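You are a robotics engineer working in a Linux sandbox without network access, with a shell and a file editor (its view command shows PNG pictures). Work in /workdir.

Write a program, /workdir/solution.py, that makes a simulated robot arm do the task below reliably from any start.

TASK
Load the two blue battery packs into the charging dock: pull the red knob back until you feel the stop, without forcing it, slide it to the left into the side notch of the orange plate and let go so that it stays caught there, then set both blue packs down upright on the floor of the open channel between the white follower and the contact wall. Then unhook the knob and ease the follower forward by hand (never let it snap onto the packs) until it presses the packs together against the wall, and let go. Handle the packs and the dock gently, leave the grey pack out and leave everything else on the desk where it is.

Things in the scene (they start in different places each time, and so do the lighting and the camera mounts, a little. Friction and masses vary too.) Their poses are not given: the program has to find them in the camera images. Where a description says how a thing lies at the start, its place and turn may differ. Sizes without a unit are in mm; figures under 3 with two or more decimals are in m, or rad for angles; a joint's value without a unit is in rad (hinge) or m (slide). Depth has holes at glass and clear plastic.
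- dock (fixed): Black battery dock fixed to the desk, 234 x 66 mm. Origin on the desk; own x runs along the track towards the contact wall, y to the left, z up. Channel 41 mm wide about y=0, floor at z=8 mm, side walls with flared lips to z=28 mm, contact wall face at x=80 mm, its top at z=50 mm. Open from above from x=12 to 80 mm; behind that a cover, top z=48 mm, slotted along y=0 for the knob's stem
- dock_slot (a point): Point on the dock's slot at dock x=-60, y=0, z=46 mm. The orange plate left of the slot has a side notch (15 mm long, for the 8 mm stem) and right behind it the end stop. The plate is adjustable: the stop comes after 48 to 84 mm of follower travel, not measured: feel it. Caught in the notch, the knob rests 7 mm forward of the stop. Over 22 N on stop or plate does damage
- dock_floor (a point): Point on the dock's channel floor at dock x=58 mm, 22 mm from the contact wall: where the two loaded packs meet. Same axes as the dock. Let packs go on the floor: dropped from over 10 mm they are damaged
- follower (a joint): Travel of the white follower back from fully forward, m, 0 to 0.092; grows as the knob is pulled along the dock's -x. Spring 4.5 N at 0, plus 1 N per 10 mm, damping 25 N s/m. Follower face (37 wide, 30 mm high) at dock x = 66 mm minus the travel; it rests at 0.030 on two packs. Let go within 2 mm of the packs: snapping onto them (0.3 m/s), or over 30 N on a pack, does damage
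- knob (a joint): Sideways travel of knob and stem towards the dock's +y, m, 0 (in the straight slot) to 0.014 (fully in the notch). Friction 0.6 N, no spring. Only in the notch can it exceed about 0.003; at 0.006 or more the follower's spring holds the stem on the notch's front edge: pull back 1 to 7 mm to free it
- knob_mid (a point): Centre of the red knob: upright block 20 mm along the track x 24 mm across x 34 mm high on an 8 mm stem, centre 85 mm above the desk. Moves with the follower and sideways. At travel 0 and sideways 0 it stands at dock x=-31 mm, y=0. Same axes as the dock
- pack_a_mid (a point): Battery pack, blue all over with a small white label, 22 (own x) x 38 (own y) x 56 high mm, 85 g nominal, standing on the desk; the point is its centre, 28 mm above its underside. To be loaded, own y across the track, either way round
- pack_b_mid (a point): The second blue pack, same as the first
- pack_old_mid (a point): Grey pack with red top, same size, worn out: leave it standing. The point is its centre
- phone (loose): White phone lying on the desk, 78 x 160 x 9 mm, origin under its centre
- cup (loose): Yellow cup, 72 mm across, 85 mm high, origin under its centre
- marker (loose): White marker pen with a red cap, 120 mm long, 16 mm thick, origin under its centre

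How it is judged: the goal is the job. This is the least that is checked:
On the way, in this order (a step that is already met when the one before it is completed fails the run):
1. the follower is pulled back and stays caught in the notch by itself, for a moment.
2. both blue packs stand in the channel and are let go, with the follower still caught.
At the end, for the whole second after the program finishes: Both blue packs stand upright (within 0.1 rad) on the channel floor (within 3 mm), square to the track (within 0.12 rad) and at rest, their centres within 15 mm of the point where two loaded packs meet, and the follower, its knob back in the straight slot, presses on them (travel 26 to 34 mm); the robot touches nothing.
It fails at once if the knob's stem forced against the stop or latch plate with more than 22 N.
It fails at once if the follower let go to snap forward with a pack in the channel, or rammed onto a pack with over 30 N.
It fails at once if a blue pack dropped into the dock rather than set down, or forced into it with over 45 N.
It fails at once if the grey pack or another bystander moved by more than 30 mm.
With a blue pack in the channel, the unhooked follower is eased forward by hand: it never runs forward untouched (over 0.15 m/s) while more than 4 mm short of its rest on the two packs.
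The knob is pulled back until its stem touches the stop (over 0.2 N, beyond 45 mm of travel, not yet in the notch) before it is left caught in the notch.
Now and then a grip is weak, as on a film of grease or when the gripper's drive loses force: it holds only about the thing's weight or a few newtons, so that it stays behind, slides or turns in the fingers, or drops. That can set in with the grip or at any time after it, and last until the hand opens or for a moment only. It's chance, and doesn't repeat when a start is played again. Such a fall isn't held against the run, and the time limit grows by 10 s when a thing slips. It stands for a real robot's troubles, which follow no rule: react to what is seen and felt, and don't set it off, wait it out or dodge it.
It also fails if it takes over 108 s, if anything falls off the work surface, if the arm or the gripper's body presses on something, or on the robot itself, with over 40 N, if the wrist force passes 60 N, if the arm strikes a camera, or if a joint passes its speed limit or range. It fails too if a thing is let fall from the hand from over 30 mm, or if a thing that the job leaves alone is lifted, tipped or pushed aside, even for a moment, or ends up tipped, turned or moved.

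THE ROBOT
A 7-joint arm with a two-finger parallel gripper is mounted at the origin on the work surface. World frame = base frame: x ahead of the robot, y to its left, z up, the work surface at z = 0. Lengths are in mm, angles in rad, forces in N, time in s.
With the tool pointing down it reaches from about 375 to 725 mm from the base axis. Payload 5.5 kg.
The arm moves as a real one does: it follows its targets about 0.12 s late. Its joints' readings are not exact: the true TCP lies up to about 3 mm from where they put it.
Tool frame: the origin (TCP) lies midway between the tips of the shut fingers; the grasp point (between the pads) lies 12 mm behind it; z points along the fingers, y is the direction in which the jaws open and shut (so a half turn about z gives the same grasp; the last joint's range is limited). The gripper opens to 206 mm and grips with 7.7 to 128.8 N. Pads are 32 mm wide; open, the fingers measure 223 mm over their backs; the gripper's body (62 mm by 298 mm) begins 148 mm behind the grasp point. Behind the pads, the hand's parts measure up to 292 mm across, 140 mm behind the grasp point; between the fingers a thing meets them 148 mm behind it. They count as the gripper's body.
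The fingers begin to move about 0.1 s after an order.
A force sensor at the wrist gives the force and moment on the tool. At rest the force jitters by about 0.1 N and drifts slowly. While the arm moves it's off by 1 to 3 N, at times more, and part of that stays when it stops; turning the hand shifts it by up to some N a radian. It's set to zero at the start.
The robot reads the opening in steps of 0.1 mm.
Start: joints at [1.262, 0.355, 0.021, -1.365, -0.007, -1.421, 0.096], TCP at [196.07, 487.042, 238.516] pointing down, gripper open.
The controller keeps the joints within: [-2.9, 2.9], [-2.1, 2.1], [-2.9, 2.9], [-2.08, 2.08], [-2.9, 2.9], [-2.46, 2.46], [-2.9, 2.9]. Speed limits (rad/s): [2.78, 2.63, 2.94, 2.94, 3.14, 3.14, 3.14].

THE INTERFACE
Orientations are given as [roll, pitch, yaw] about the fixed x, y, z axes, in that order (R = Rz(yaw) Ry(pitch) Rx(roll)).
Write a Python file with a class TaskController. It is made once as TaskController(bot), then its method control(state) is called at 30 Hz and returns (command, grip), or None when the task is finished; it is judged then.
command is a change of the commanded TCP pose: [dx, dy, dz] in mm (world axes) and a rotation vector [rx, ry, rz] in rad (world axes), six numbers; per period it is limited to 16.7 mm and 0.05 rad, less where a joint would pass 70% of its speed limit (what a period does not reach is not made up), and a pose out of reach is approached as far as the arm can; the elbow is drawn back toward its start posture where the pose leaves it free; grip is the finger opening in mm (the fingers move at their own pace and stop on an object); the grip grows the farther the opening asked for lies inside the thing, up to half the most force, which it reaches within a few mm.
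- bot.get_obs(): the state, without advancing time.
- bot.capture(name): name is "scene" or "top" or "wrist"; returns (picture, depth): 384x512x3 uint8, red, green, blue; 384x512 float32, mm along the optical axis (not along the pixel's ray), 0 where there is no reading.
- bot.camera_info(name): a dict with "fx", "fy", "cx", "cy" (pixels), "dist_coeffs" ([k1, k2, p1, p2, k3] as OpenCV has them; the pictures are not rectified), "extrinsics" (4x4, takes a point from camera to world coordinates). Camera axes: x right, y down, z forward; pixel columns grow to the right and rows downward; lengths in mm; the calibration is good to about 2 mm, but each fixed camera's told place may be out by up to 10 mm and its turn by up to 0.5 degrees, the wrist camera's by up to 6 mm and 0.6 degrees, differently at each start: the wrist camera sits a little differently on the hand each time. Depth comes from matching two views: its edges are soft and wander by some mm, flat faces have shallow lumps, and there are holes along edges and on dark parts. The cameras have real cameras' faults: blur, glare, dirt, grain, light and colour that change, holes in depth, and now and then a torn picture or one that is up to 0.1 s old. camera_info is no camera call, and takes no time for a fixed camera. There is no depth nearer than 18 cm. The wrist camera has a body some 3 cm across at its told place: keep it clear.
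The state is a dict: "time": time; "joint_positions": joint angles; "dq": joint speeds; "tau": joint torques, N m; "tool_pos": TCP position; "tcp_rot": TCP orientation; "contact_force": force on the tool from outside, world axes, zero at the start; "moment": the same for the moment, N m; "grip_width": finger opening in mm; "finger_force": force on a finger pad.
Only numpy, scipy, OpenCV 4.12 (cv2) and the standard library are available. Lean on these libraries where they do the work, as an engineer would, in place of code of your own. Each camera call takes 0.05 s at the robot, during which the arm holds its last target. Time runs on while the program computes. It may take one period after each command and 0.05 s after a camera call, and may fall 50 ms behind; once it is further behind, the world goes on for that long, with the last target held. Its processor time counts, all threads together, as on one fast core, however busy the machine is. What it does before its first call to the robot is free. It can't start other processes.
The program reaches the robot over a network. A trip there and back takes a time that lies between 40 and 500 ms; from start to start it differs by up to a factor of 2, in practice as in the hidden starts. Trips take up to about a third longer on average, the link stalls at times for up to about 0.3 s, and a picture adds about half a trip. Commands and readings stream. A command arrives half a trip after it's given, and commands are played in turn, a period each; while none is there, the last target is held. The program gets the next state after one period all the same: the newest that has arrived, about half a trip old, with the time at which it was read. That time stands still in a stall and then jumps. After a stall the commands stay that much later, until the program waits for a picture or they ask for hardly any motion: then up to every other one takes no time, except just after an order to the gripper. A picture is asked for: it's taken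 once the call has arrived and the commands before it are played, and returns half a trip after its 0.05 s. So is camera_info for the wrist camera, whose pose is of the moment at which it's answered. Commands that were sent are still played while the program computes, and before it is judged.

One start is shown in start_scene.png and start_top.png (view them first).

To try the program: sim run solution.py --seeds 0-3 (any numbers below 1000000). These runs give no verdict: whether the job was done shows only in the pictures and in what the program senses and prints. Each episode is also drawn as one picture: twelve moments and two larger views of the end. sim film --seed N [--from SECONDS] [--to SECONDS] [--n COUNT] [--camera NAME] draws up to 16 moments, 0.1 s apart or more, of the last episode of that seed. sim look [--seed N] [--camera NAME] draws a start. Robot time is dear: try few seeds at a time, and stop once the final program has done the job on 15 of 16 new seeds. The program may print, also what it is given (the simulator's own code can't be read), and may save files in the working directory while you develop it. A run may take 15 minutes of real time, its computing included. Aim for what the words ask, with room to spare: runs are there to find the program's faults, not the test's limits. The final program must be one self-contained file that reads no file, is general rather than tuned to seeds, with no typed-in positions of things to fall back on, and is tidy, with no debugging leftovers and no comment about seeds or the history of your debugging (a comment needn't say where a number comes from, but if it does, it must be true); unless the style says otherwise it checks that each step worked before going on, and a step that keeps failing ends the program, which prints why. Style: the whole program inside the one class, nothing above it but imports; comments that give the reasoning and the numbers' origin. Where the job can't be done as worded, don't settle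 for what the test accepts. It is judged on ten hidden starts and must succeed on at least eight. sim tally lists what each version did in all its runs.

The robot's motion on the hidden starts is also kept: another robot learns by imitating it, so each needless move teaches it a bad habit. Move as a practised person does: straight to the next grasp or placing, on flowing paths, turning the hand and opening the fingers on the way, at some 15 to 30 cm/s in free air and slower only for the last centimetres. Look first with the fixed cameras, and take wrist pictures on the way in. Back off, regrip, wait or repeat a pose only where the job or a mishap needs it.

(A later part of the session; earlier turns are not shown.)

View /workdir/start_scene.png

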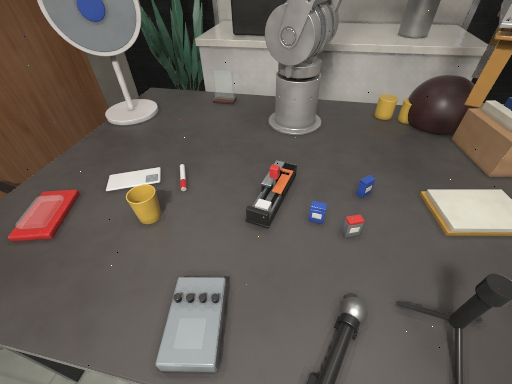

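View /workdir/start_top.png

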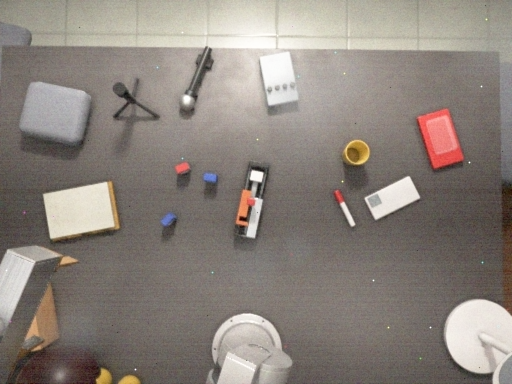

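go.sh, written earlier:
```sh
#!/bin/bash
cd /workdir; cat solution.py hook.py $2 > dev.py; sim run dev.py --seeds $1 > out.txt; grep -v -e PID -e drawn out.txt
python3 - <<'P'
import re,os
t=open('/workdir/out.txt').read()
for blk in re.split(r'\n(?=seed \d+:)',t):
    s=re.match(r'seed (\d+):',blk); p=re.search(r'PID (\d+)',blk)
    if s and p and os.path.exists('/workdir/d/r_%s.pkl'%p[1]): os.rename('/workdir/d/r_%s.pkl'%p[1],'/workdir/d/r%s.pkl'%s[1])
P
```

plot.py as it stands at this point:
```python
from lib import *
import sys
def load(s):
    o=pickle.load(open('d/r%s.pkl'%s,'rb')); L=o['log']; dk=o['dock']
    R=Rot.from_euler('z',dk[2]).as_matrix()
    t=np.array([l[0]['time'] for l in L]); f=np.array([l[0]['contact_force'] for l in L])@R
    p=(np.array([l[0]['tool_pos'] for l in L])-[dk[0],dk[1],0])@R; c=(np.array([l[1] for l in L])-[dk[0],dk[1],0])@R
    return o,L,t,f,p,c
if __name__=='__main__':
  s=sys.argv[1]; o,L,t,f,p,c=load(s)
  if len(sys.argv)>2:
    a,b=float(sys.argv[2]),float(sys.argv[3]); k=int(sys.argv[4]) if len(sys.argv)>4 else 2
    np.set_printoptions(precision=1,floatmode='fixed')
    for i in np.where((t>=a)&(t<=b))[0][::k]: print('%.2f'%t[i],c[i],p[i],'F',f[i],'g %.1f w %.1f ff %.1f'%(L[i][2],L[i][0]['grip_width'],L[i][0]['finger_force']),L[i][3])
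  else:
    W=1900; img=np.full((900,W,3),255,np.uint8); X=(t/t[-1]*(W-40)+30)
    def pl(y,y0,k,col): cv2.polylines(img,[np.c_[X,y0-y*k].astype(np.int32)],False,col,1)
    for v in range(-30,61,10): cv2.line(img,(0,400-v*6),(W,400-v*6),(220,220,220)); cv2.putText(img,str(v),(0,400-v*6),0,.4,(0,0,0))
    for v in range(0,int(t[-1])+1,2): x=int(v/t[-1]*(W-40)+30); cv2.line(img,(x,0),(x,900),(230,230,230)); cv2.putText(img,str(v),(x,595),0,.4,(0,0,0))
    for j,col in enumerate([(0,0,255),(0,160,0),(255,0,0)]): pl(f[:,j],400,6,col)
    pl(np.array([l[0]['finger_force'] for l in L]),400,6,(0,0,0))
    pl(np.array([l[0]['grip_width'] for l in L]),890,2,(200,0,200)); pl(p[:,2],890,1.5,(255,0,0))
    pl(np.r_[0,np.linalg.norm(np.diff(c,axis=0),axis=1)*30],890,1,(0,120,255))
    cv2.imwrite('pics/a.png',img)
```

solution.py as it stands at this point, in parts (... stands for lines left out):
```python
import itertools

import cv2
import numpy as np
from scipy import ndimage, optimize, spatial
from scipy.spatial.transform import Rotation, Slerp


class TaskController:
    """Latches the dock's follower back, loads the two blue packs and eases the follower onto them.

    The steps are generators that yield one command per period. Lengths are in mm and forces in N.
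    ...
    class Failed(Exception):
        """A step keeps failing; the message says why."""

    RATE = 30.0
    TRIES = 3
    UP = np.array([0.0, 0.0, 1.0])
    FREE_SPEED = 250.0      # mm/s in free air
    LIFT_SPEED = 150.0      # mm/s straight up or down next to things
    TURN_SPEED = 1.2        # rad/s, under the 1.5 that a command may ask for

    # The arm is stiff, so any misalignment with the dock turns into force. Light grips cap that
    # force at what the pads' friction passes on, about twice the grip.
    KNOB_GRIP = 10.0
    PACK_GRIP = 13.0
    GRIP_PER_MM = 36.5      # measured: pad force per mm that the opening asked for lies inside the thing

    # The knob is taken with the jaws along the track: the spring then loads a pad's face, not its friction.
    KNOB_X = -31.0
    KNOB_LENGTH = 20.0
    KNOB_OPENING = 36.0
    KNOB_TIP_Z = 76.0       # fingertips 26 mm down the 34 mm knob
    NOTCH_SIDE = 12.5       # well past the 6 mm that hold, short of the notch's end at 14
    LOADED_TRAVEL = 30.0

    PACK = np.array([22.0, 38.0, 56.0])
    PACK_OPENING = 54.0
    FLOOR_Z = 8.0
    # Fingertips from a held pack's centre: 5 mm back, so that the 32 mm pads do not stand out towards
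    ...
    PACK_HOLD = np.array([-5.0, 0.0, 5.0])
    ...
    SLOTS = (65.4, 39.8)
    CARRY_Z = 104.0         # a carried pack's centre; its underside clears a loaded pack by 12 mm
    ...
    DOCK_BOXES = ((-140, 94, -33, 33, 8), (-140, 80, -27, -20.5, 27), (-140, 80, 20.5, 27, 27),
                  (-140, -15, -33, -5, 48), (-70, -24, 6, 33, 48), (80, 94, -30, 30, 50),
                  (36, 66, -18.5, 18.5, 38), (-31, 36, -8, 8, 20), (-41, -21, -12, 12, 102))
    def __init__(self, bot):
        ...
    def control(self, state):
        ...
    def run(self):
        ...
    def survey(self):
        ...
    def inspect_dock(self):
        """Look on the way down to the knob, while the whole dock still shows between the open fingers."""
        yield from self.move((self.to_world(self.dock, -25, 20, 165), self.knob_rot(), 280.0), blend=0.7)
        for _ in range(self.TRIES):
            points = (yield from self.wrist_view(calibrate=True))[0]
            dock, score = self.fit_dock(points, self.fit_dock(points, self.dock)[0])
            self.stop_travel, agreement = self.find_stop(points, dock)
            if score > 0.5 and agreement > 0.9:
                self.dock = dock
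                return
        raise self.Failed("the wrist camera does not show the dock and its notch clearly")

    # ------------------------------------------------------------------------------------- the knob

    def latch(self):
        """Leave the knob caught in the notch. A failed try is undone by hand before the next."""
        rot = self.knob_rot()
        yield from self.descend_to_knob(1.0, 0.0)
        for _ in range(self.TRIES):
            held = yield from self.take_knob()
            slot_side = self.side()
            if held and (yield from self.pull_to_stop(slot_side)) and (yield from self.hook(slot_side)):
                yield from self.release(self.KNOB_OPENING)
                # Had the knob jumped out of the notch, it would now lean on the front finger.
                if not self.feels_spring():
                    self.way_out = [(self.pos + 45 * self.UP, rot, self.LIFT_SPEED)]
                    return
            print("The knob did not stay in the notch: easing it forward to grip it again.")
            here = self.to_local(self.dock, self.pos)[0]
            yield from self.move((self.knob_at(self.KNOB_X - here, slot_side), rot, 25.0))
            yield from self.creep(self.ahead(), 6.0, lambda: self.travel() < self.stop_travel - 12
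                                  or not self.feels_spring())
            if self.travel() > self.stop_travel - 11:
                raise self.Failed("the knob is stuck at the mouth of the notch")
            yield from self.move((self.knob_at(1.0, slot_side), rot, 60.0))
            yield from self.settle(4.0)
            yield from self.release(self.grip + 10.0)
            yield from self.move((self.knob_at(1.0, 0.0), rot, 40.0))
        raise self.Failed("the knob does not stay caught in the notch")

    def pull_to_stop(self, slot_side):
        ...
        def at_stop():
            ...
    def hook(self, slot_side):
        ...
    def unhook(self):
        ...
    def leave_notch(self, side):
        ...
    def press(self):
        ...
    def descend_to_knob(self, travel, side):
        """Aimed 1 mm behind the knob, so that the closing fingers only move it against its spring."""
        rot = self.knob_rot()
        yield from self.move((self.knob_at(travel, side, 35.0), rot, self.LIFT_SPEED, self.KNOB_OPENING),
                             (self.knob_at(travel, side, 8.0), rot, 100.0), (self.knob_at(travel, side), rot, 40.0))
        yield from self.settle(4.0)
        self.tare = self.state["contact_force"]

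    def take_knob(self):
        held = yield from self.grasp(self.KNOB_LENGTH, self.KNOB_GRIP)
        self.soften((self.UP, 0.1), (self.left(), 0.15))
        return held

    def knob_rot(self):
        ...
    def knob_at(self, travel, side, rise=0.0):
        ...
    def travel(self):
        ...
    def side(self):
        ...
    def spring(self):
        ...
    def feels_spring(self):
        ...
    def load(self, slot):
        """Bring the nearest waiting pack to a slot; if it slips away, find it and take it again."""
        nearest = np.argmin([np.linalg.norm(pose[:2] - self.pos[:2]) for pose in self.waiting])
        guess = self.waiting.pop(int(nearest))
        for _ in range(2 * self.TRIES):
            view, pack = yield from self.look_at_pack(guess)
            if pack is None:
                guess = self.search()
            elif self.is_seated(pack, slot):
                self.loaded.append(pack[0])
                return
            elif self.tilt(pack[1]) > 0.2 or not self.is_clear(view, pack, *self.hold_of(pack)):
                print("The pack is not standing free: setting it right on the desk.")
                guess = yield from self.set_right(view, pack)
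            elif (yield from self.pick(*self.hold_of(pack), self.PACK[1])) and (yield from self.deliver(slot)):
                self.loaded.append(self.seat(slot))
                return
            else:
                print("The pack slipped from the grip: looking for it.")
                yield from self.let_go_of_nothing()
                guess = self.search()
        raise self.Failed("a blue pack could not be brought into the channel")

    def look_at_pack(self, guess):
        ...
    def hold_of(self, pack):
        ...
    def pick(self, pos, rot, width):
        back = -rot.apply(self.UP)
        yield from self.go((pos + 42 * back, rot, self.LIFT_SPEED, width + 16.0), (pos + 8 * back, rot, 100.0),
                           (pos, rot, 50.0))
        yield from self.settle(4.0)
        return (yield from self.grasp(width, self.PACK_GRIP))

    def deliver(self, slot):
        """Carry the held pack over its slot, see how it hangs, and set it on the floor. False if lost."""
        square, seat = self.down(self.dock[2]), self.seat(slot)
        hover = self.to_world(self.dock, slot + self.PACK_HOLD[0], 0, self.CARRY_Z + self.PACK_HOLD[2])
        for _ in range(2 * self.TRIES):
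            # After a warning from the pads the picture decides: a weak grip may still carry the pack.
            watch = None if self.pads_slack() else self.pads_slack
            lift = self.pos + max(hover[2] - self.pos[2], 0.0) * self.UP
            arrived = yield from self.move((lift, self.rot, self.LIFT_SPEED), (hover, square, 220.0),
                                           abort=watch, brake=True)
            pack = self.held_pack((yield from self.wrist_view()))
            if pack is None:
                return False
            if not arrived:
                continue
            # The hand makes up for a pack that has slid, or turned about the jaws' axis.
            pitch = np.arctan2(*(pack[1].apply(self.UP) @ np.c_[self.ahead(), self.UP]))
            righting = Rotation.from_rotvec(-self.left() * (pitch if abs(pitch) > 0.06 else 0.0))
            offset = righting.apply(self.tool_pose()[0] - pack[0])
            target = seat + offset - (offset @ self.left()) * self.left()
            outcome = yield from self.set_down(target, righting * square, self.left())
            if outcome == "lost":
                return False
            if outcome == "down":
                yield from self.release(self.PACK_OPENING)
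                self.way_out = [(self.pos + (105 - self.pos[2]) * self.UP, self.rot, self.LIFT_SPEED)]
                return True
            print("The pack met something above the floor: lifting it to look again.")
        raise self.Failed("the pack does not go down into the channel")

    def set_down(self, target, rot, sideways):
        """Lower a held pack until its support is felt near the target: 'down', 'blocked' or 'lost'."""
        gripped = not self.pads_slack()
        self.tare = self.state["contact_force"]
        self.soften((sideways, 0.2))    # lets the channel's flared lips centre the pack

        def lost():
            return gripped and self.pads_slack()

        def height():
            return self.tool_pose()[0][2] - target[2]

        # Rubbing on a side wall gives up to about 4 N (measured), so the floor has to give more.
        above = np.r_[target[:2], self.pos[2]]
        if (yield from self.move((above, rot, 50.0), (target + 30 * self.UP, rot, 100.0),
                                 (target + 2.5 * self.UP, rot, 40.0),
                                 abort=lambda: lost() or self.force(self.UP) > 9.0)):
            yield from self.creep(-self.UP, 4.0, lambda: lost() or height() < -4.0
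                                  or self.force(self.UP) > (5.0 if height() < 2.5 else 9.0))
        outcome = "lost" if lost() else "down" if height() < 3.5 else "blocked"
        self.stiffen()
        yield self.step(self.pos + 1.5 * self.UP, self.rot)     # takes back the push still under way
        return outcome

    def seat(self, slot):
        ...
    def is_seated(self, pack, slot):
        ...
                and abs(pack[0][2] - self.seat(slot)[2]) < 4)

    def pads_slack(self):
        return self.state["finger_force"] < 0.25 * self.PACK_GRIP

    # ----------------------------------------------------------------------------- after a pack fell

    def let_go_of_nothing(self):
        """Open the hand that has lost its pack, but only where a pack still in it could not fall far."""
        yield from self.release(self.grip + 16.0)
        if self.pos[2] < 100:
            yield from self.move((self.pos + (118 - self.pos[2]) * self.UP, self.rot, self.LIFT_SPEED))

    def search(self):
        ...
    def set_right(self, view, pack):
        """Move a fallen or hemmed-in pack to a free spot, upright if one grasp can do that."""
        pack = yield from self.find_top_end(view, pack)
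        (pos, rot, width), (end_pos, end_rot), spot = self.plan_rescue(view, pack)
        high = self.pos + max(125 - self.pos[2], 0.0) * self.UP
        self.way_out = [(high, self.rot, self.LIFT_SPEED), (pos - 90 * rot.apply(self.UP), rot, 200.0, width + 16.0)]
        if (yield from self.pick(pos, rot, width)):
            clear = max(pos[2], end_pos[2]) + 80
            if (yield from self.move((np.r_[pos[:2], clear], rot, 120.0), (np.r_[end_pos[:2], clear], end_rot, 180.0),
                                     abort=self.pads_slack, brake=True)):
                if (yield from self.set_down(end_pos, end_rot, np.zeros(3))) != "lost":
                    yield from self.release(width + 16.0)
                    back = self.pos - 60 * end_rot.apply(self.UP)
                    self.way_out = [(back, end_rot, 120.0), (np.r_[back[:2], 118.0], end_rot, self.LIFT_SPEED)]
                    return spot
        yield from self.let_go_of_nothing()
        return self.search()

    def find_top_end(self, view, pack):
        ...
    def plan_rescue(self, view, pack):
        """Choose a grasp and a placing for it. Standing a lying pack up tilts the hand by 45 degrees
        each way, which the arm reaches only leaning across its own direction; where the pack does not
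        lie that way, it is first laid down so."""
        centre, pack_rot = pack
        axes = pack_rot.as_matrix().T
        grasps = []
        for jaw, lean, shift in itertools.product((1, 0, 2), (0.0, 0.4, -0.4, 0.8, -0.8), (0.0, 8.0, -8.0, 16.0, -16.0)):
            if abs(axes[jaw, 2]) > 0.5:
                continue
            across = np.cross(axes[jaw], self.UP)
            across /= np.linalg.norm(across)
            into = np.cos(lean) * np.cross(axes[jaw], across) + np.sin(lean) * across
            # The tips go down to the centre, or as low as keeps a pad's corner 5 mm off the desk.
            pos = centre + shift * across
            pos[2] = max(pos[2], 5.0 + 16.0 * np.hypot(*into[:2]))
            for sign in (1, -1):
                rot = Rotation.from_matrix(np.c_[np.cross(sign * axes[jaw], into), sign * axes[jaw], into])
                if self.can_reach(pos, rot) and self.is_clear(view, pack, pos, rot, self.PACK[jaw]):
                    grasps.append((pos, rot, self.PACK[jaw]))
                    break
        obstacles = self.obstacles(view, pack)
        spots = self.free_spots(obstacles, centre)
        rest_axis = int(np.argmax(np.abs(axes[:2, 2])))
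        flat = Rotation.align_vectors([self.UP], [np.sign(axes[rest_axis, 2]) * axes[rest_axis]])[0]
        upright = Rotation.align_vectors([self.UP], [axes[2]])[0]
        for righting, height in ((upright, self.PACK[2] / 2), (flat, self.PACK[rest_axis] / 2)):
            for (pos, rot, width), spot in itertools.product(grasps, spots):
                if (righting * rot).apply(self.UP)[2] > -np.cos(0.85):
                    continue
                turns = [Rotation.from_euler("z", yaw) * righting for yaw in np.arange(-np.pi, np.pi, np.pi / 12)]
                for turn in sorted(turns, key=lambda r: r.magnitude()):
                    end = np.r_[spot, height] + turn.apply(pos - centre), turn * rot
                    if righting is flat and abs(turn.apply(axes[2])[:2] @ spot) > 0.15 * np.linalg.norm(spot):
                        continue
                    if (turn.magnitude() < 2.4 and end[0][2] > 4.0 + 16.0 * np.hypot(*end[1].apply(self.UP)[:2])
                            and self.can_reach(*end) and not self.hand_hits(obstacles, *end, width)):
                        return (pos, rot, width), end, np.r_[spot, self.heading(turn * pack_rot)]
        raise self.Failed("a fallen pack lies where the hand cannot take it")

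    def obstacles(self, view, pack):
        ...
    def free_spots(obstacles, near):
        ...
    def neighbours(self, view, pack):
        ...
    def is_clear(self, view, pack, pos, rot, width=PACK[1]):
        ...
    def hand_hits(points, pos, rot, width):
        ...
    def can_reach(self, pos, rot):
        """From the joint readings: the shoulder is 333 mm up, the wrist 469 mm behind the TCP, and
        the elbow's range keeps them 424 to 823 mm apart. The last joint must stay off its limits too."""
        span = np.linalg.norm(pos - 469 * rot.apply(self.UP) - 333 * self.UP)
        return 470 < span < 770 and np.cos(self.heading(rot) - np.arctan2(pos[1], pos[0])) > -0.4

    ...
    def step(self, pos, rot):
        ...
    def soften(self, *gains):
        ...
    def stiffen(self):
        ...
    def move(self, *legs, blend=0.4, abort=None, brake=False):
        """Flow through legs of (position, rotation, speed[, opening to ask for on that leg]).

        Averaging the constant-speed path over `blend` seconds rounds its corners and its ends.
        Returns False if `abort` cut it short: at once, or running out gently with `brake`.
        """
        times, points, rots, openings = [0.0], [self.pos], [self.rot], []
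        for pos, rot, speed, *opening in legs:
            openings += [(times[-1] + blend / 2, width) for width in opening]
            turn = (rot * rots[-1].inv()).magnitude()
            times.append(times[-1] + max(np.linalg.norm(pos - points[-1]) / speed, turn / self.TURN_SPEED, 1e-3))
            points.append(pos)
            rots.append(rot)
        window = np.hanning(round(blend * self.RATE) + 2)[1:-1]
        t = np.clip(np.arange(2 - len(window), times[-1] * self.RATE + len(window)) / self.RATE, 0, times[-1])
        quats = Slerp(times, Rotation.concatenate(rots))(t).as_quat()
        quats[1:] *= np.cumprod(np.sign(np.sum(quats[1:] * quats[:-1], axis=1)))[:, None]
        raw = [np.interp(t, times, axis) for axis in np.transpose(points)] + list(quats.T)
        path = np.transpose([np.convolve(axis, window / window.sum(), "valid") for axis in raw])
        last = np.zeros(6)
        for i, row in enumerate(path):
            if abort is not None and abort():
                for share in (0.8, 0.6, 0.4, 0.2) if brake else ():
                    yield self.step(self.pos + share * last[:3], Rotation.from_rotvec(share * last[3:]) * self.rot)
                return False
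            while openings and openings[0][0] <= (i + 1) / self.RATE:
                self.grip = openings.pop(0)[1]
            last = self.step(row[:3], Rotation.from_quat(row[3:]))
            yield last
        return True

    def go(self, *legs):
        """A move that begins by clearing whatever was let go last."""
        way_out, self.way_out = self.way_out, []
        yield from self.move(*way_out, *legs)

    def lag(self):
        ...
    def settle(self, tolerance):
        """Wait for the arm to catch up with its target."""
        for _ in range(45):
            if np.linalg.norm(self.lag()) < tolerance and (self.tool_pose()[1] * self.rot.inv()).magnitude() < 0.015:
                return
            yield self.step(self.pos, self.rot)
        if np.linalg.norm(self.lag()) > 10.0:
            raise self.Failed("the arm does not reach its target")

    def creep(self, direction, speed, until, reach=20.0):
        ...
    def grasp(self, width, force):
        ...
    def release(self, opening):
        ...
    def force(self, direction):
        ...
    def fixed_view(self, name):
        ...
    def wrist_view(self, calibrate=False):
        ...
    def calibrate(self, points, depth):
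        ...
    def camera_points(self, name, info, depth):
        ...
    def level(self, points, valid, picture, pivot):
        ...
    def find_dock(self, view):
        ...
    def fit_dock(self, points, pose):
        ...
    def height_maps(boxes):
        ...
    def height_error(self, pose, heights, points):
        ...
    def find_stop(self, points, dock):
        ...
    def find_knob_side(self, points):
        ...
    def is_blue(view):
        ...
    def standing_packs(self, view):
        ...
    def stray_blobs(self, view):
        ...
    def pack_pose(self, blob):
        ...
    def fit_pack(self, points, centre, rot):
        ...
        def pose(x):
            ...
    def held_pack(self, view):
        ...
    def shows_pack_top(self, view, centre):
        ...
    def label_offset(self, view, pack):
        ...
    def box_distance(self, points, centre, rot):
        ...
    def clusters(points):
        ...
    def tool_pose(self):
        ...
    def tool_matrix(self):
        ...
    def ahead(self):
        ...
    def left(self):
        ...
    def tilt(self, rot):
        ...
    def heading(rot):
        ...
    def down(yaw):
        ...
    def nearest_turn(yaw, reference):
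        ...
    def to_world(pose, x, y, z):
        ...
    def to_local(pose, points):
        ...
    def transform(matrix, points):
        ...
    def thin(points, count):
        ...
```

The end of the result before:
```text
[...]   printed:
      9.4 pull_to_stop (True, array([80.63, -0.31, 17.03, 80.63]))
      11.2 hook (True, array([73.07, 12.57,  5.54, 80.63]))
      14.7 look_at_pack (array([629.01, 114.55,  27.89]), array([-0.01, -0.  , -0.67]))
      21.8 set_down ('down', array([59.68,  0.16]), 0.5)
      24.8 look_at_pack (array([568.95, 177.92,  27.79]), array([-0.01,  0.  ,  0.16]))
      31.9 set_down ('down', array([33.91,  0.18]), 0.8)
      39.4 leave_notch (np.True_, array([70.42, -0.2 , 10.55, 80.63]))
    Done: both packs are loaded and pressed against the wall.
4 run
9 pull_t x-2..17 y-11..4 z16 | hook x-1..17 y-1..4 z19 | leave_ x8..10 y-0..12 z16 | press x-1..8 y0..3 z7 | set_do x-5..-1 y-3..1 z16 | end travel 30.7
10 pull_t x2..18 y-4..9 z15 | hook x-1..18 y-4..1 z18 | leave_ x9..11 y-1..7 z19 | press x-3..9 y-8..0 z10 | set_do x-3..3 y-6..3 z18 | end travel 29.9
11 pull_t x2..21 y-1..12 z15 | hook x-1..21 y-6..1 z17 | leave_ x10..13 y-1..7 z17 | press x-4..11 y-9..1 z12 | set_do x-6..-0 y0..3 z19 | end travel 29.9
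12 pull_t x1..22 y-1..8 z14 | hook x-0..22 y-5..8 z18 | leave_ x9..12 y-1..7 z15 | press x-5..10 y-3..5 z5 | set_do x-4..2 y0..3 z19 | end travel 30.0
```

```bash
cd /workdir; python3 - <<'E'
s=open('solution.py').read()
def rep(a,b,new):
    global s
    i=s.index(a); j=s.index(b,i); s=s[:i]+new+s[j:]
def sub(a,b):
    global s
    assert a in s,a
    s=s.replace(a,b)
sub("NOTCH_SIDE = 12.5","NOTCH_SIDE = 12.0")
rep("        for _ in range(2 * self.TRIES):\n            # After a warning","            # The hand makes up",'''        for _ in range(self.TRIES):
            lift = self.pos + max(hover[2] - self.pos[2], 0.0) * self.UP
            if not (yield from self.move((lift, self.rot, self.LIFT_SPEED), (hover, square, 220.0),
                                         abort=self.hand_empty, brake=True)):
                return False
            pack = self.held_pack((yield from self.wrist_view()))
            if self.hand_empty() or (pack is None and self.pads_slack()):
                return False
            if pack is None:
                continue
''')
sub('''        gripped = not self.pads_slack()
''','')
sub('''        def lost():
            return gripped and self.pads_slack()

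''','')
sub("lost()","self.hand_empty()")
sub("abort=self.pads_slack","abort=self.hand_empty")
sub('''        return self.state["finger_force"] < 0.25 * self.PACK_GRIP
''','''        return self.state["finger_force"] < 0.25 * self.PACK_GRIP

    def hand_empty(self):
        """Slack pads alone may be a weak grip that still carries the pack, and then the hand must stay
        shut. Only without the pack can the fingers close to the opening asked for."""
        return self.pads_slack() and self.state["grip_width"] < self.grip + 0.15
''')
sub('''"""Open the hand that has lost its pack, but only where a pack still in it could not fall far."""''','''"""Open the hand after a failed or lost grip and take it up, clear of the desk's things."""''')
sub("let_go_of_nothing","withdraw")
open('solution.py','w').write(s)
E
cat > inj.txt <<'E'

_B2=TaskController
class TaskController(_B2):
    _n=0
    def deliver(self, slot):
        self._n+=1
        if self._n==WHICH:
            if MODE in ('x','y'):
                ax=self.rot.apply([0,1,0] if MODE=='x' else [1,0,0]); T=Rotation.from_rotvec(ax*ANG)
                print('   TRUE top points to',T.apply([0,0,1]))
                yield from self.move((self.pos+[0,0,35],self.rot,100),(self.pos+[0,0,35],T*self.rot,100))
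                yield from self.settle(4)
                yield from self.release(70)
                yield from self.move((self.pos+[0,0,70],self.down(self.heading(self.rot)),150))
                return False
            g=_B2.deliver(self,slot); k=0
            while True:
                k+=1; keep=self.grip
                try: c=next(g)
                except StopIteration as e: self._inj=0; return e.value
                trig = k==ANG if MODE=='t' else (np.linalg.norm(self.pos[:2]-self.seat(slot)[:2])<8 and self.pos[2]<ANG and not hasattr(self,'_inj'))
                if trig: self._inj=7; print('   inject',self.state['time'])
                yield c
        return (yield from _B2.deliver(self,slot))
    def control(self,st):
        r=super().control(st)
        if r is not None and getattr(self,'_inj',0)>0:
            self._inj-=1; return r[0],max(r[1],40)
        return r
E
inj(){ (echo "MODE='$1';ANG=$2;WHICH=$3"; cat inj.txt) > x2.py; ./go.sh $4 x2.py; }; inj t 32 1 9; inj x 0.7 1 10; inj y 0.75 2 12
```

```text
seed 9: ran (70.06 s, 0.56 s of it while the program computed)
  peaks (forces smoothed over 0.04 s; joint_speed as a share of its limit): {'wrist_N': 20.87, 'joint_speed': 0.68}
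  printed:
      8.4 pull_to_stop (True, array([49.86,  3.2 , 14.05, 49.86]))
      10.4 hook (True, array([42.2 , 12.67,  4.17, 49.86]))
      14.2 look_at_pack (array([471.03,  91.82,  28.04]), array([ 0.01, -0.01,  2.33]))
       inject 16.9167
    The pack slipped from the grip: looking for it.
      19.2 look_at_pack (array([594.27,  13.5 ,  10.97]), array([-0.18, -1.57,  0.31]))
    The pack is not standing free: setting it right on the desk.
      19.2 find_top_end [ 0.99  0.13 -0.  ]
      25.6 set_down ('down', array([107.55, 115.31]), -0.2)
      29.8 look_at_pack (array([619.33,  57.56,  10.99]), array([ 1.08, -1.56, -2.53]))
    The pack is not standing free: setting it right on the desk.
      29.8 find_top_end [ 0.12 -0.99 -0.  ]
      38.4 set_down ('down', array([114.85, 151.96]), 1.1)
      43.2 look_at_pack (array([618.08,  97.11,  28.18]), array([-0.01, -0.01,  1.68]))
      49.6 set_down ('down', array([60.18,  0.45]), 1.0)
      52.7 look_at_pack (array([637.28, 228.52,  28.13]), array([ 0.01, -0.01, -3.12]))
      59.4 set_down ('down', array([35.43,  0.42]), 0.3)
      66.5 leave_notch (np.True_, array([39.66,  1.49,  7.7 , 49.86]))
    Done: both packs are loaded and pressed against the wall.
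1 run
seed 10: ran (58.16 s, 0.47 s of it while the program computed)
  peaks (forces smoothed over 0.04 s; joint_speed as a share of its limit): {'wrist_N': 21.91, 'joint_speed': 0.7}
  printed:
      8.3 pull_to_stop (True, array([63.42,  2.18, 15.26, 63.42]))
      10.0 hook (True, array([55.84, 14.19,  4.28, 63.42]))
      13.2 look_at_pack (array([600.93,  88.21,  27.84]), array([ 0.01, -0.  ,  2.45]))
       TRUE top points to [-0.5   0.41  0.76]
    The pack slipped from the grip: looking for it.
      19.4 look_at_pack (array([585.6 , 113.19,  10.88]), array([ 0.27, -1.57,  2.01]))
    The pack is not standing free: setting it right on the desk.
      19.4 find_top_end [-0.65  0.76 -0.  ]
      27.3 set_down ('down', array([ 10.67, 118.79]), -1.3)
      30.1 look_at_pack (array([582.19,  79.03,  27.92]), array([-0.02,  0.02, -1.13]))
      36.6 set_down ('down', array([61.38,  0.19]), 0.1)
      39.8 look_at_pack (array([463.12, 281.76,  27.89]), array([-0.01, -0.  ,  0.04]))
      46.9 set_down ('down', array([34.41,  0.37]), -0.0)
      54.0 leave_notch (np.True_, array([53.11,  0.03,  8.43, 63.42]))
    Done: both packs are loaded and pressed against the wall.
1 run
seed 12: ran (40.71 s, 0.38 s of it while the program computed)
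  peaks (forces smoothed over 0.04 s; joint_speed as a share of its limit): {'wrist_N': 43.68, 'joint_speed': 0.74}
  printed:
      9.5 pull_to_stop (True, array([80.51, -0.35, 16.94, 80.51]))
      11.3 hook (True, array([72.96, 12.19,  5.31, 80.51]))
      14.7 look_at_pack (array([628.92, 113.9 ,  27.95]), array([-0.01,  0.01, -0.67]))
      21.9 set_down ('down', array([60.09,  0.12]), 0.4)
      24.9 look_at_pack (array([568.85, 177.94,  27.91]), array([ 0.01, -0.01, -2.99]))
       TRUE top points to [ 0.1  -0.67  0.73]
    The pack slipped from the grip: looking for it.
      31.5 look_at_pack (array([562.77, 240.87,  18.79]), array([-1.57,  0.01, -3.  ]))
    The pack is not standing free: setting it right on the desk.
      33.9 find_top_end [-0.14  0.99 -0.  ]
    Giving up: the arm does not reach its target
1 run
```

```bash
cd /workdir; sim film --seed 12 --from 27 --to 41 --n 16; sim film --seed 9 --from 16 --to 44 --n 16; python3 - <<'E'
from plot import *
o,L,t,f,p,c=load(12)
for i in np.where(t>33.5)[0][::6]: print('%.1f'%t[i],L[i][1],L[i][0]['tool_pos'],L[i][0]['tcp_rot'],L[i][0]['joint_positions'],f[i],L[i][0]['grip_width'],L[i][3])
E
```

```text
picture: /workdir/pics/part_0_12.png
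picture: /workdir/pics/part_1_9.png
33.5 [423.05 159.77 125.  ] [423.55 157.95 126.99] [ 3.14 -0.    1.71] [ 0.34  0.25  0.15 -1.83 -0.04 -1.06 -1.21] [-0.24 -0.8   0.31] 53.949 load/set_right/g/find_top_end/wrist_view/settle
34.1 [425.05 162.   124.33] [423.52 160.35 125.45] [ 3.14 -0.    1.72] [ 0.36  0.26  0.13 -1.82 -0.04 -1.06 -1.21] [ 0.23 -0.31  0.15] 53.949 load/set_right/pick/go/move
34.3 [433.75 171.72 121.41] [424.46 161.28 125.28] [-3.14 -0.    1.73] [ 0.36  0.26  0.12 -1.82 -0.03 -1.06 -1.23] [-0.15 -0.16  0.12] 53.949 load/set_right/pick/go/move
34.5 [443.68 182.8  118.08] [427.14 165.68 124.43] [-3.09 -0.    1.85] [ 0.35  0.32  0.14 -1.74 -0.03 -1.14 -1.35] [-0.39 -2.29  0.76] 41.160000000000004 load/set_right/pick/go/move
34.7 [453.62 193.88 114.76] [439.39 180.54 120.53] [-3.   -0.03  2.06] [ 0.32  0.43  0.21 -1.6  -0.06 -1.27 -1.53] [0.48 0.03 0.74] 38.07299999999999 load/set_right/pick/go/move
34.9 [463.55 204.96 111.43] [448.84 191.02 116.47] [-2.92 -0.07  2.28] [ 0.31  0.54  0.28 -1.45 -0.11 -1.41 -1.69] [ 0.29 -1.29 -0.14] 37.926 load/set_right/pick/go/move
35.1 [473.48 216.04 108.1 ] [459.8  199.46 113.03] [-2.84 -0.12  2.49] [ 0.31  0.65  0.35 -1.3  -0.18 -1.55 -1.85] [ 0.86 -1.84 -0.08] 37.926 load/set_right/pick/go/move
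35.3 [483.41 227.13 104.78] [469.9  209.86 109.45] [-2.78 -0.19  2.7 ] [ 0.34  0.76  0.42 -1.14 -0.26 -1.7  -2.01] [-0.09 -1.72 -0.26] 37.926 load/set_right/pick/go/move
35.5 [493.34 238.21 101.45] [479.75 221.04 105.9 ] [-2.74 -0.28  2.91] [ 0.38  0.88  0.48 -0.98 -0.36 -1.85 -2.18] [1.29 0.24 0.25] 37.926 load/set_right/pick/go/move
35.7 [503.27 249.29  98.12] [489.83 232.08 102.39] [-2.71 -0.37  3.13] [ 0.45  0.99  0.54 -0.81 -0.49 -1.99 -2.38] [ 0.56 -0.51  0.65] 37.926 load/set_right/pick/go/move
35.9 [513.2  260.37  94.79] [500.17 242.99  99.06] [-2.71 -0.46 -2.93] [ 0.52  1.1   0.6  -0.64 -0.64 -2.11 -2.62] [ 1.18  0.33 -0.51] 37.926 load/set_right/pick/go/move
36.1 [523.13 271.45  91.47] [511.9  252.14  96.39] [-2.7  -0.54 -2.73] [ 0.58  1.2   0.74 -0.48 -0.89 -2.23 -2.85] [ 3.38 -1.42  1.19] 37.926 load/set_right/pick/go/move
36.3 [533.06 282.53  88.14] [508.53 264.75  91.79] [-2.74 -0.6  -2.58] [ 0.49  1.24  1.16 -0.57 -1.22 -2.33 -2.89] [ 0.25  1.64 -0.05] 37.926 load/set_right/pick/go/move
36.5 [542.99 293.62  84.81] [503.7  267.79  82.3 ] [-2.79 -0.66 -2.42] [ 0.39  1.31  1.5  -0.75 -1.46 -2.44 -2.9 ] [ 1.57  2.29 -1.34] 37.926 load/set_right/pick/go/move
36.7 [551.84 299.43  78.62] [498.21 260.61  78.04] [-2.84 -0.71 -2.16] [ 0.32  1.32  1.57 -1.04 -1.41 -2.46 -2.9 ] [ 2.06  1.   -0.31] 37.926 load/set_right/pick/go/move
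36.9 [556.19 283.43  60.61] [483.52 257.68  73.08] [-2.92 -0.74 -1.89] [ 0.26  1.32  1.62 -1.3  -1.34 -2.46 -2.9 ] [0.24 0.68 0.11] 37.926 load/set_right/pick/go/move
37.1 [559.01 265.17  42.66] [478.4  247.42  62.35] [-2.96 -0.75 -1.74] [ 0.22  1.34  1.66 -1.46 -1.31 -2.46 -2.9 ] [ 0.45 29.7  50.44] 38.07299999999999 load/set_right/pick/go/move
37.3 [561.18 251.15  28.88] [480.96 227.39  43.66] [-2.97 -0.76 -1.73] [ 0.17  1.37  1.67 -1.52 -1.31 -2.44 -2.88] [ 1.15  0.79 -0.02] 37.926 load/set_right/pick/go/move
37.5 [562.53 242.41  20.3 ] [483.09 210.18  27.57] [-2.98 -0.76 -1.73] [ 0.13  1.38  1.66 -1.57 -1.31 -2.42 -2.87] [1.55 0.7  0.18] 37.926 load/set_right/pick/go/move
37.7 [562.77 240.88  18.79] [485.99 196.98  15.67] [-2.97 -0.76 -1.73] [ 0.1   1.4   1.65 -1.61 -1.32 -2.41 -2.86] [ 1.24  0.33 -0.15] 37.926 load/set_right/pick/go/move
37.9 [562.77 240.87  18.79] [487.17 192.81  12.67] [-2.97 -0.76 -1.73] [ 0.09  1.4   1.65 -1.62 -1.32 -2.41 -2.85] [-9.93 18.18 37.09] 38.07299999999999 load/set_right/pick/settle
38.1 [562.77 240.87  18.79] [487.23 192.77  12.68] [-2.97 -0.76 -1.73] [ 0.09  1.4   1.65 -1.62 -1.32 -2.41 -2.85] [-9.65 16.27 36.98] 38.07299999999999 load/set_right/pick/settle
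38.3 [562.77 240.87  18.79] [487.23 192.77  12.68] [-2.97 -0.76 -1.73] [ 0.09  1.4   1.65 -1.62 -1.32 -2.41 -2.85] [-9.41 16.31 36.94] 38.07299999999999 load/set_right/pick/settle
38.5 [562.77 240.87  18.79] [487.23 192.76  12.68] [-2.97 -0.76 -1.73] [ 0.09  1.4   1.65 -1.62 -1.32 -2.41 -2.85] [-9.45 16.59 36.89] 38.07299999999999 load/set_right/pick/settle
38.7 [562.77 240.87  18.79] [487.23 192.77  12.68] [-2.97 -0.76 -1.73] [ 0.09  1.4   1.65 -1.62 -1.32 -2.41 -2.85] [-9.51 16.27 36.83] 38.07299999999999 load/set_right/pick/settle
38.9 [562.77 240.87  18.79] [487.23 192.77  12.68] [-2.97 -0.76 -1.73] [ 0.09  1.4   1.65 -1.62 -1.32 -2.41 -2.85] [-9.49 16.52 36.81] 38.07299999999999 load/set_right/pick/settle
39.1 [562.77 240.87  18.79] [487.23 192.76  12.68] [-2.97 -0.76 -1.73] [ 0.09  1.4   1.65 -1.62 -1.32 -2.41 -2.85] [-9.42 16.27 36.85] 38.07299999999999 load/set_right/pick/settle
```

View /workdir/pics/part_0_12.png

View /workdir/pics/part_1_9.png

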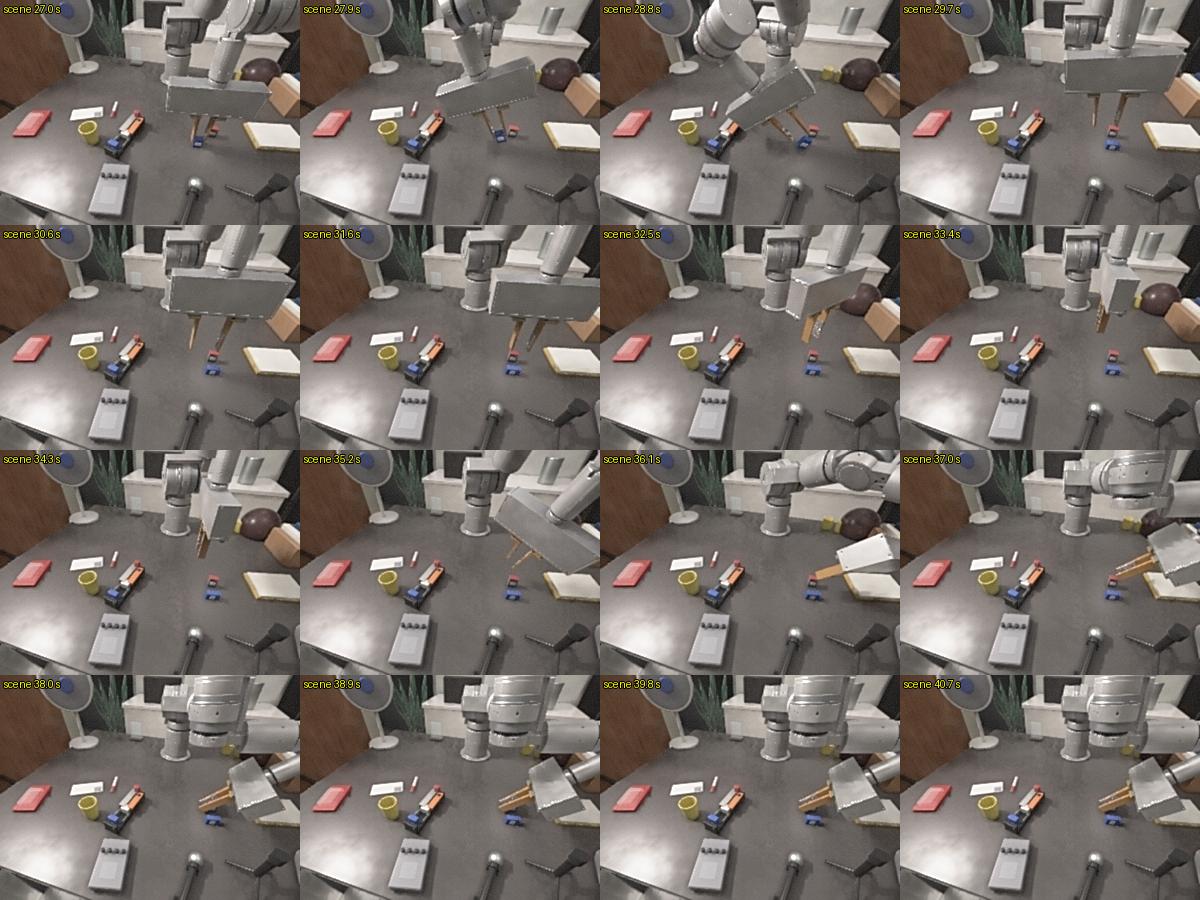

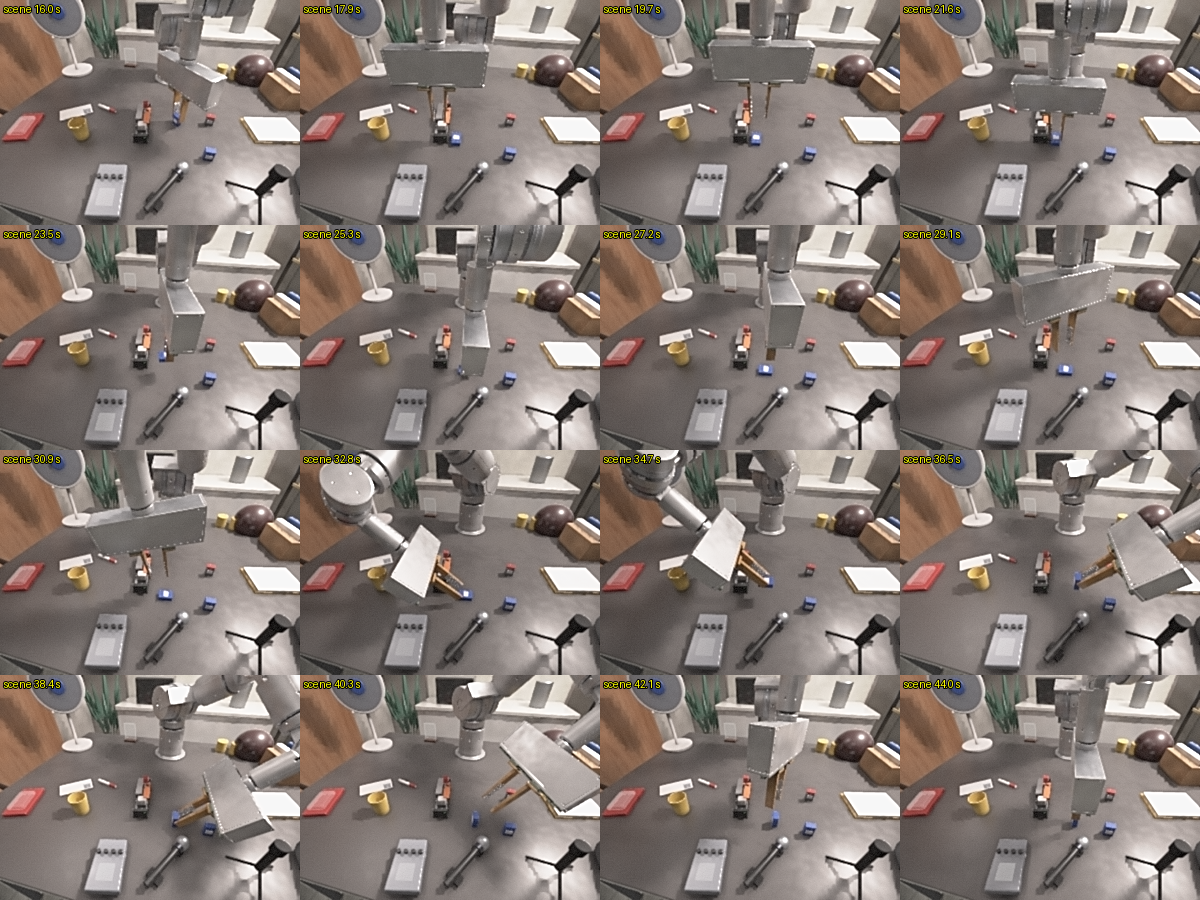

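```bash
cd /workdir; python3 - <<'E'
s=open('solution.py').read()
def rep(a,b,new):
    global s
    i=s.index(a); j=s.index(b,i); s=s[:i]+new+s[j:]
def sub(a,b):
    global s
    assert a in s,a
    s=s.replace(a,b)
sub("import Rotation, Slerp","import Rotation")
sub('''may ask for
''','''may ask for
    TILT_SPEED = 0.6        # rad/s; tilting swings the whole wrist around the fingertips
''')
rep("        times, points, rots, openings =","        last = np.zeros(6)",'''        times, knots, openings = [0.0], [self.coordinates(self.pos, self.rot)], []
        for pos, rot, speed, *opening in legs:
            openings += [(times[-1] + blend / 2, width) for width in opening]
            knots.append(self.coordinates(pos, rot))
            change = knots[-1] - knots[-2]
            times.append(times[-1] + max(np.linalg.norm(change[:3]) / speed, abs(change[6]) / self.TURN_SPEED,
                                         np.linalg.norm(change[3:6]) / self.TILT_SPEED, 1e-3))
        window = np.hanning(round(blend * self.RATE) + 2)[1:-1]
        t = np.arange(2 - len(window), times[-1] * self.RATE + len(window)) / self.RATE
        path = np.transpose([np.convolve(np.interp(t, times, axis), window / window.sum(), "valid")
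                             for axis in np.transpose(knots)])
''')
sub("Rotation.from_quat(row[3:]))","Rotation.from_rotvec(row[3:6]) * self.down(row[6]))")
sub('''    def go(self''','''    def coordinates(self, pos, rot):
        """Position, tilt from straight down (a rotation vector) and yaw. The yaw is kept within half a
        turn of the arm's direction, so that no path between two poses runs into the last joint's limit."""
        tilt = Rotation.align_vectors([rot.apply(self.UP)], [-self.UP])[0]
        bearing = np.arctan2(pos[1], pos[0])
        yaw = bearing + (self.heading(tilt.inv() * rot) - bearing + np.pi) % (2 * np.pi) - np.pi
        return np.r_[pos, tilt.as_rotvec(), yaw]

    def go(self''')
sub('''    def go(self, *legs):''','''    def go(self, *legs, abort=None):''')
sub("        yield from self.move(*way_out, *legs)","        return (yield from self.move(*way_out, *legs, abort=abort))")
sub('''        yield from self.go((pos + 42 * back, rot, self.LIFT_SPEED, width + 16.0), (pos + 8 * back, rot, 100.0),
                           (pos, rot, 50.0))
''','''        self.tare = self.state["contact_force"]
        if not (yield from self.go((pos + 42 * back, rot, self.LIFT_SPEED, width + 16.0), (pos + 8 * back, rot, 100.0),
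                                   (pos, rot, 50.0), abort=lambda: self.force(back) > 12.0)):
            self.pos = self.pos - self.lag()
            yield from self.move((self.pos + 10 * back, self.rot, 50.0))
            return False
''')
sub('''            self.pos = self.pos - self.lag()
            yield from self.move((self.pos + 10 * back, self.rot, 50.0))
''','''            yield from self.move((self.tool_pose()[0] + 10 * back, self.rot, self.FREE_SPEED), blend=0.1)
''')
rep("            for sign in (1, -1):","        obstacles = self.obstacles",'''            rots = [Rotation.from_matrix(np.c_[np.cross(y, into), y, into]) for y in (axes[jaw], -axes[jaw])]
            rot = min(rots, key=lambda r: abs(self.coordinates(pos, r)[6] - np.arctan2(pos[1], pos[0])))
            if self.can_reach(pos, rot) and self.is_clear(view, pack, pos, rot, self.PACK[jaw]):
                grasps.append((pos, rot, self.PACK[jaw]))
''')
sub("np.cos(self.heading(rot) - np.arctan2(pos[1], pos[0])) > -0.4","abs(self.coordinates(pos, rot)[6] - np.arctan2(pos[1], pos[0])) < 2.0")
sub('''                    if (turn.magnitude() < 2.4 and end[0][2] > 4.0 + 16.0 * np.hypot(*end[1].apply(self.UP)[:2])
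''','''                    if (end[0][2] > 4.0 + 16.0 * np.hypot(*end[1].apply(self.UP)[:2])
''')
sub('''        if np.linalg.norm(self.lag()) > 10.0:
            raise self.Failed("the arm does not reach its target")
''','''        if np.linalg.norm(self.lag()) > 20.0:
            raise self.Failed("the arm does not reach its target")
        if not self.softness.any():
            # The controller drops what a joint was too slow for; in free air, that is made up here.
            target = self.pos, self.rot
            self.pos, self.rot = self.tool_pose()
            yield from self.move((*target, 50.0))
''')
open('solution.py','w').write(s)
E
cat > rv.py <<'E'
from plot import *
from solution import TaskController as TC
def view(o,k):
    c=TC(None); n,(im,d),st=[x for x in o['caps'] if x[0]=='wrist'][k]
    class B:
        def capture(s,n): return im,d
        def get_obs(s): return st
    c.bot=B(); c.state=st; c.pos,c.rot=c.tool_pose(); c.hand_eye=o['he']; c.wrist_info=o['info']['wrist']; c.dock=o['dock']
    try: next(c.wrist_view())
    except StopIteration as e: return c,e.value,im,st
if __name__=='__main__':
  T=[]
  for s,ks in ((12,(4,5)),(9,(2,3)),(10,(2,))):
    o=load(s)[0]
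    for k in ks:
      c,v,im,st=view(o,k); T.append(im[60:280,:,::-1])
      for b in c.stray_blobs(v):
        if len(b)>250:
          p=c.pack_pose(b); print(s,k,st['time'],p[0],p[1].apply([0,0,1]),c.label_offset(v,p))
  cv2.imwrite('pics/a.png',cv2.resize(np.vstack([np.hstack(T[:2]),np.hstack(T[2:4])]),None,fx=2,fy=2,interpolation=cv2.INTER_CUBIC))
  for s in (9,10):
    q=np.array([l[0]['joint_positions'] for l in load(s)[1]]); print(q.min(0),q.max(0))
E
python3 rv.py
```

View /workdir/pics/a.png

```text
12 4 31.4667 [562.77 240.87  18.79] [ 0.14 -0.99  0.  ] None
12 5 33.8583 [563.8  241.5   18.88] [ 0.14 -0.99  0.01] 1.7619156724956353
9 2 19.225 [594.27  13.5   10.97] [-0.99 -0.13  0.  ] 1.2953734891488486
9 2 19.225 [638.4  228.37  28.1 ] [-0.01 -0.    1.  ] None
9 3 29.8 [619.33  57.56  10.99] [-0.12  0.99  0.  ] 3.108206816439871
9 3 29.8 [637.83 228.76  28.03] [0.01 0.02 1.  ] None
10 2 19.375 [585.6  113.19  10.88] [ 0.65 -0.76  0.  ] 2.3554286624427005
[-0.53  0.19 -0.42 -1.91 -0.78 -1.85 -1.86] [ 1.26  1.1   0.46 -0.62  0.46 -0.68  2.34]
[-0.45  0.22 -0.74 -1.88 -0.64 -1.88 -1.4 ] [ 1.28  1.1   0.53 -0.67  0.33 -0.41  2.27]
```

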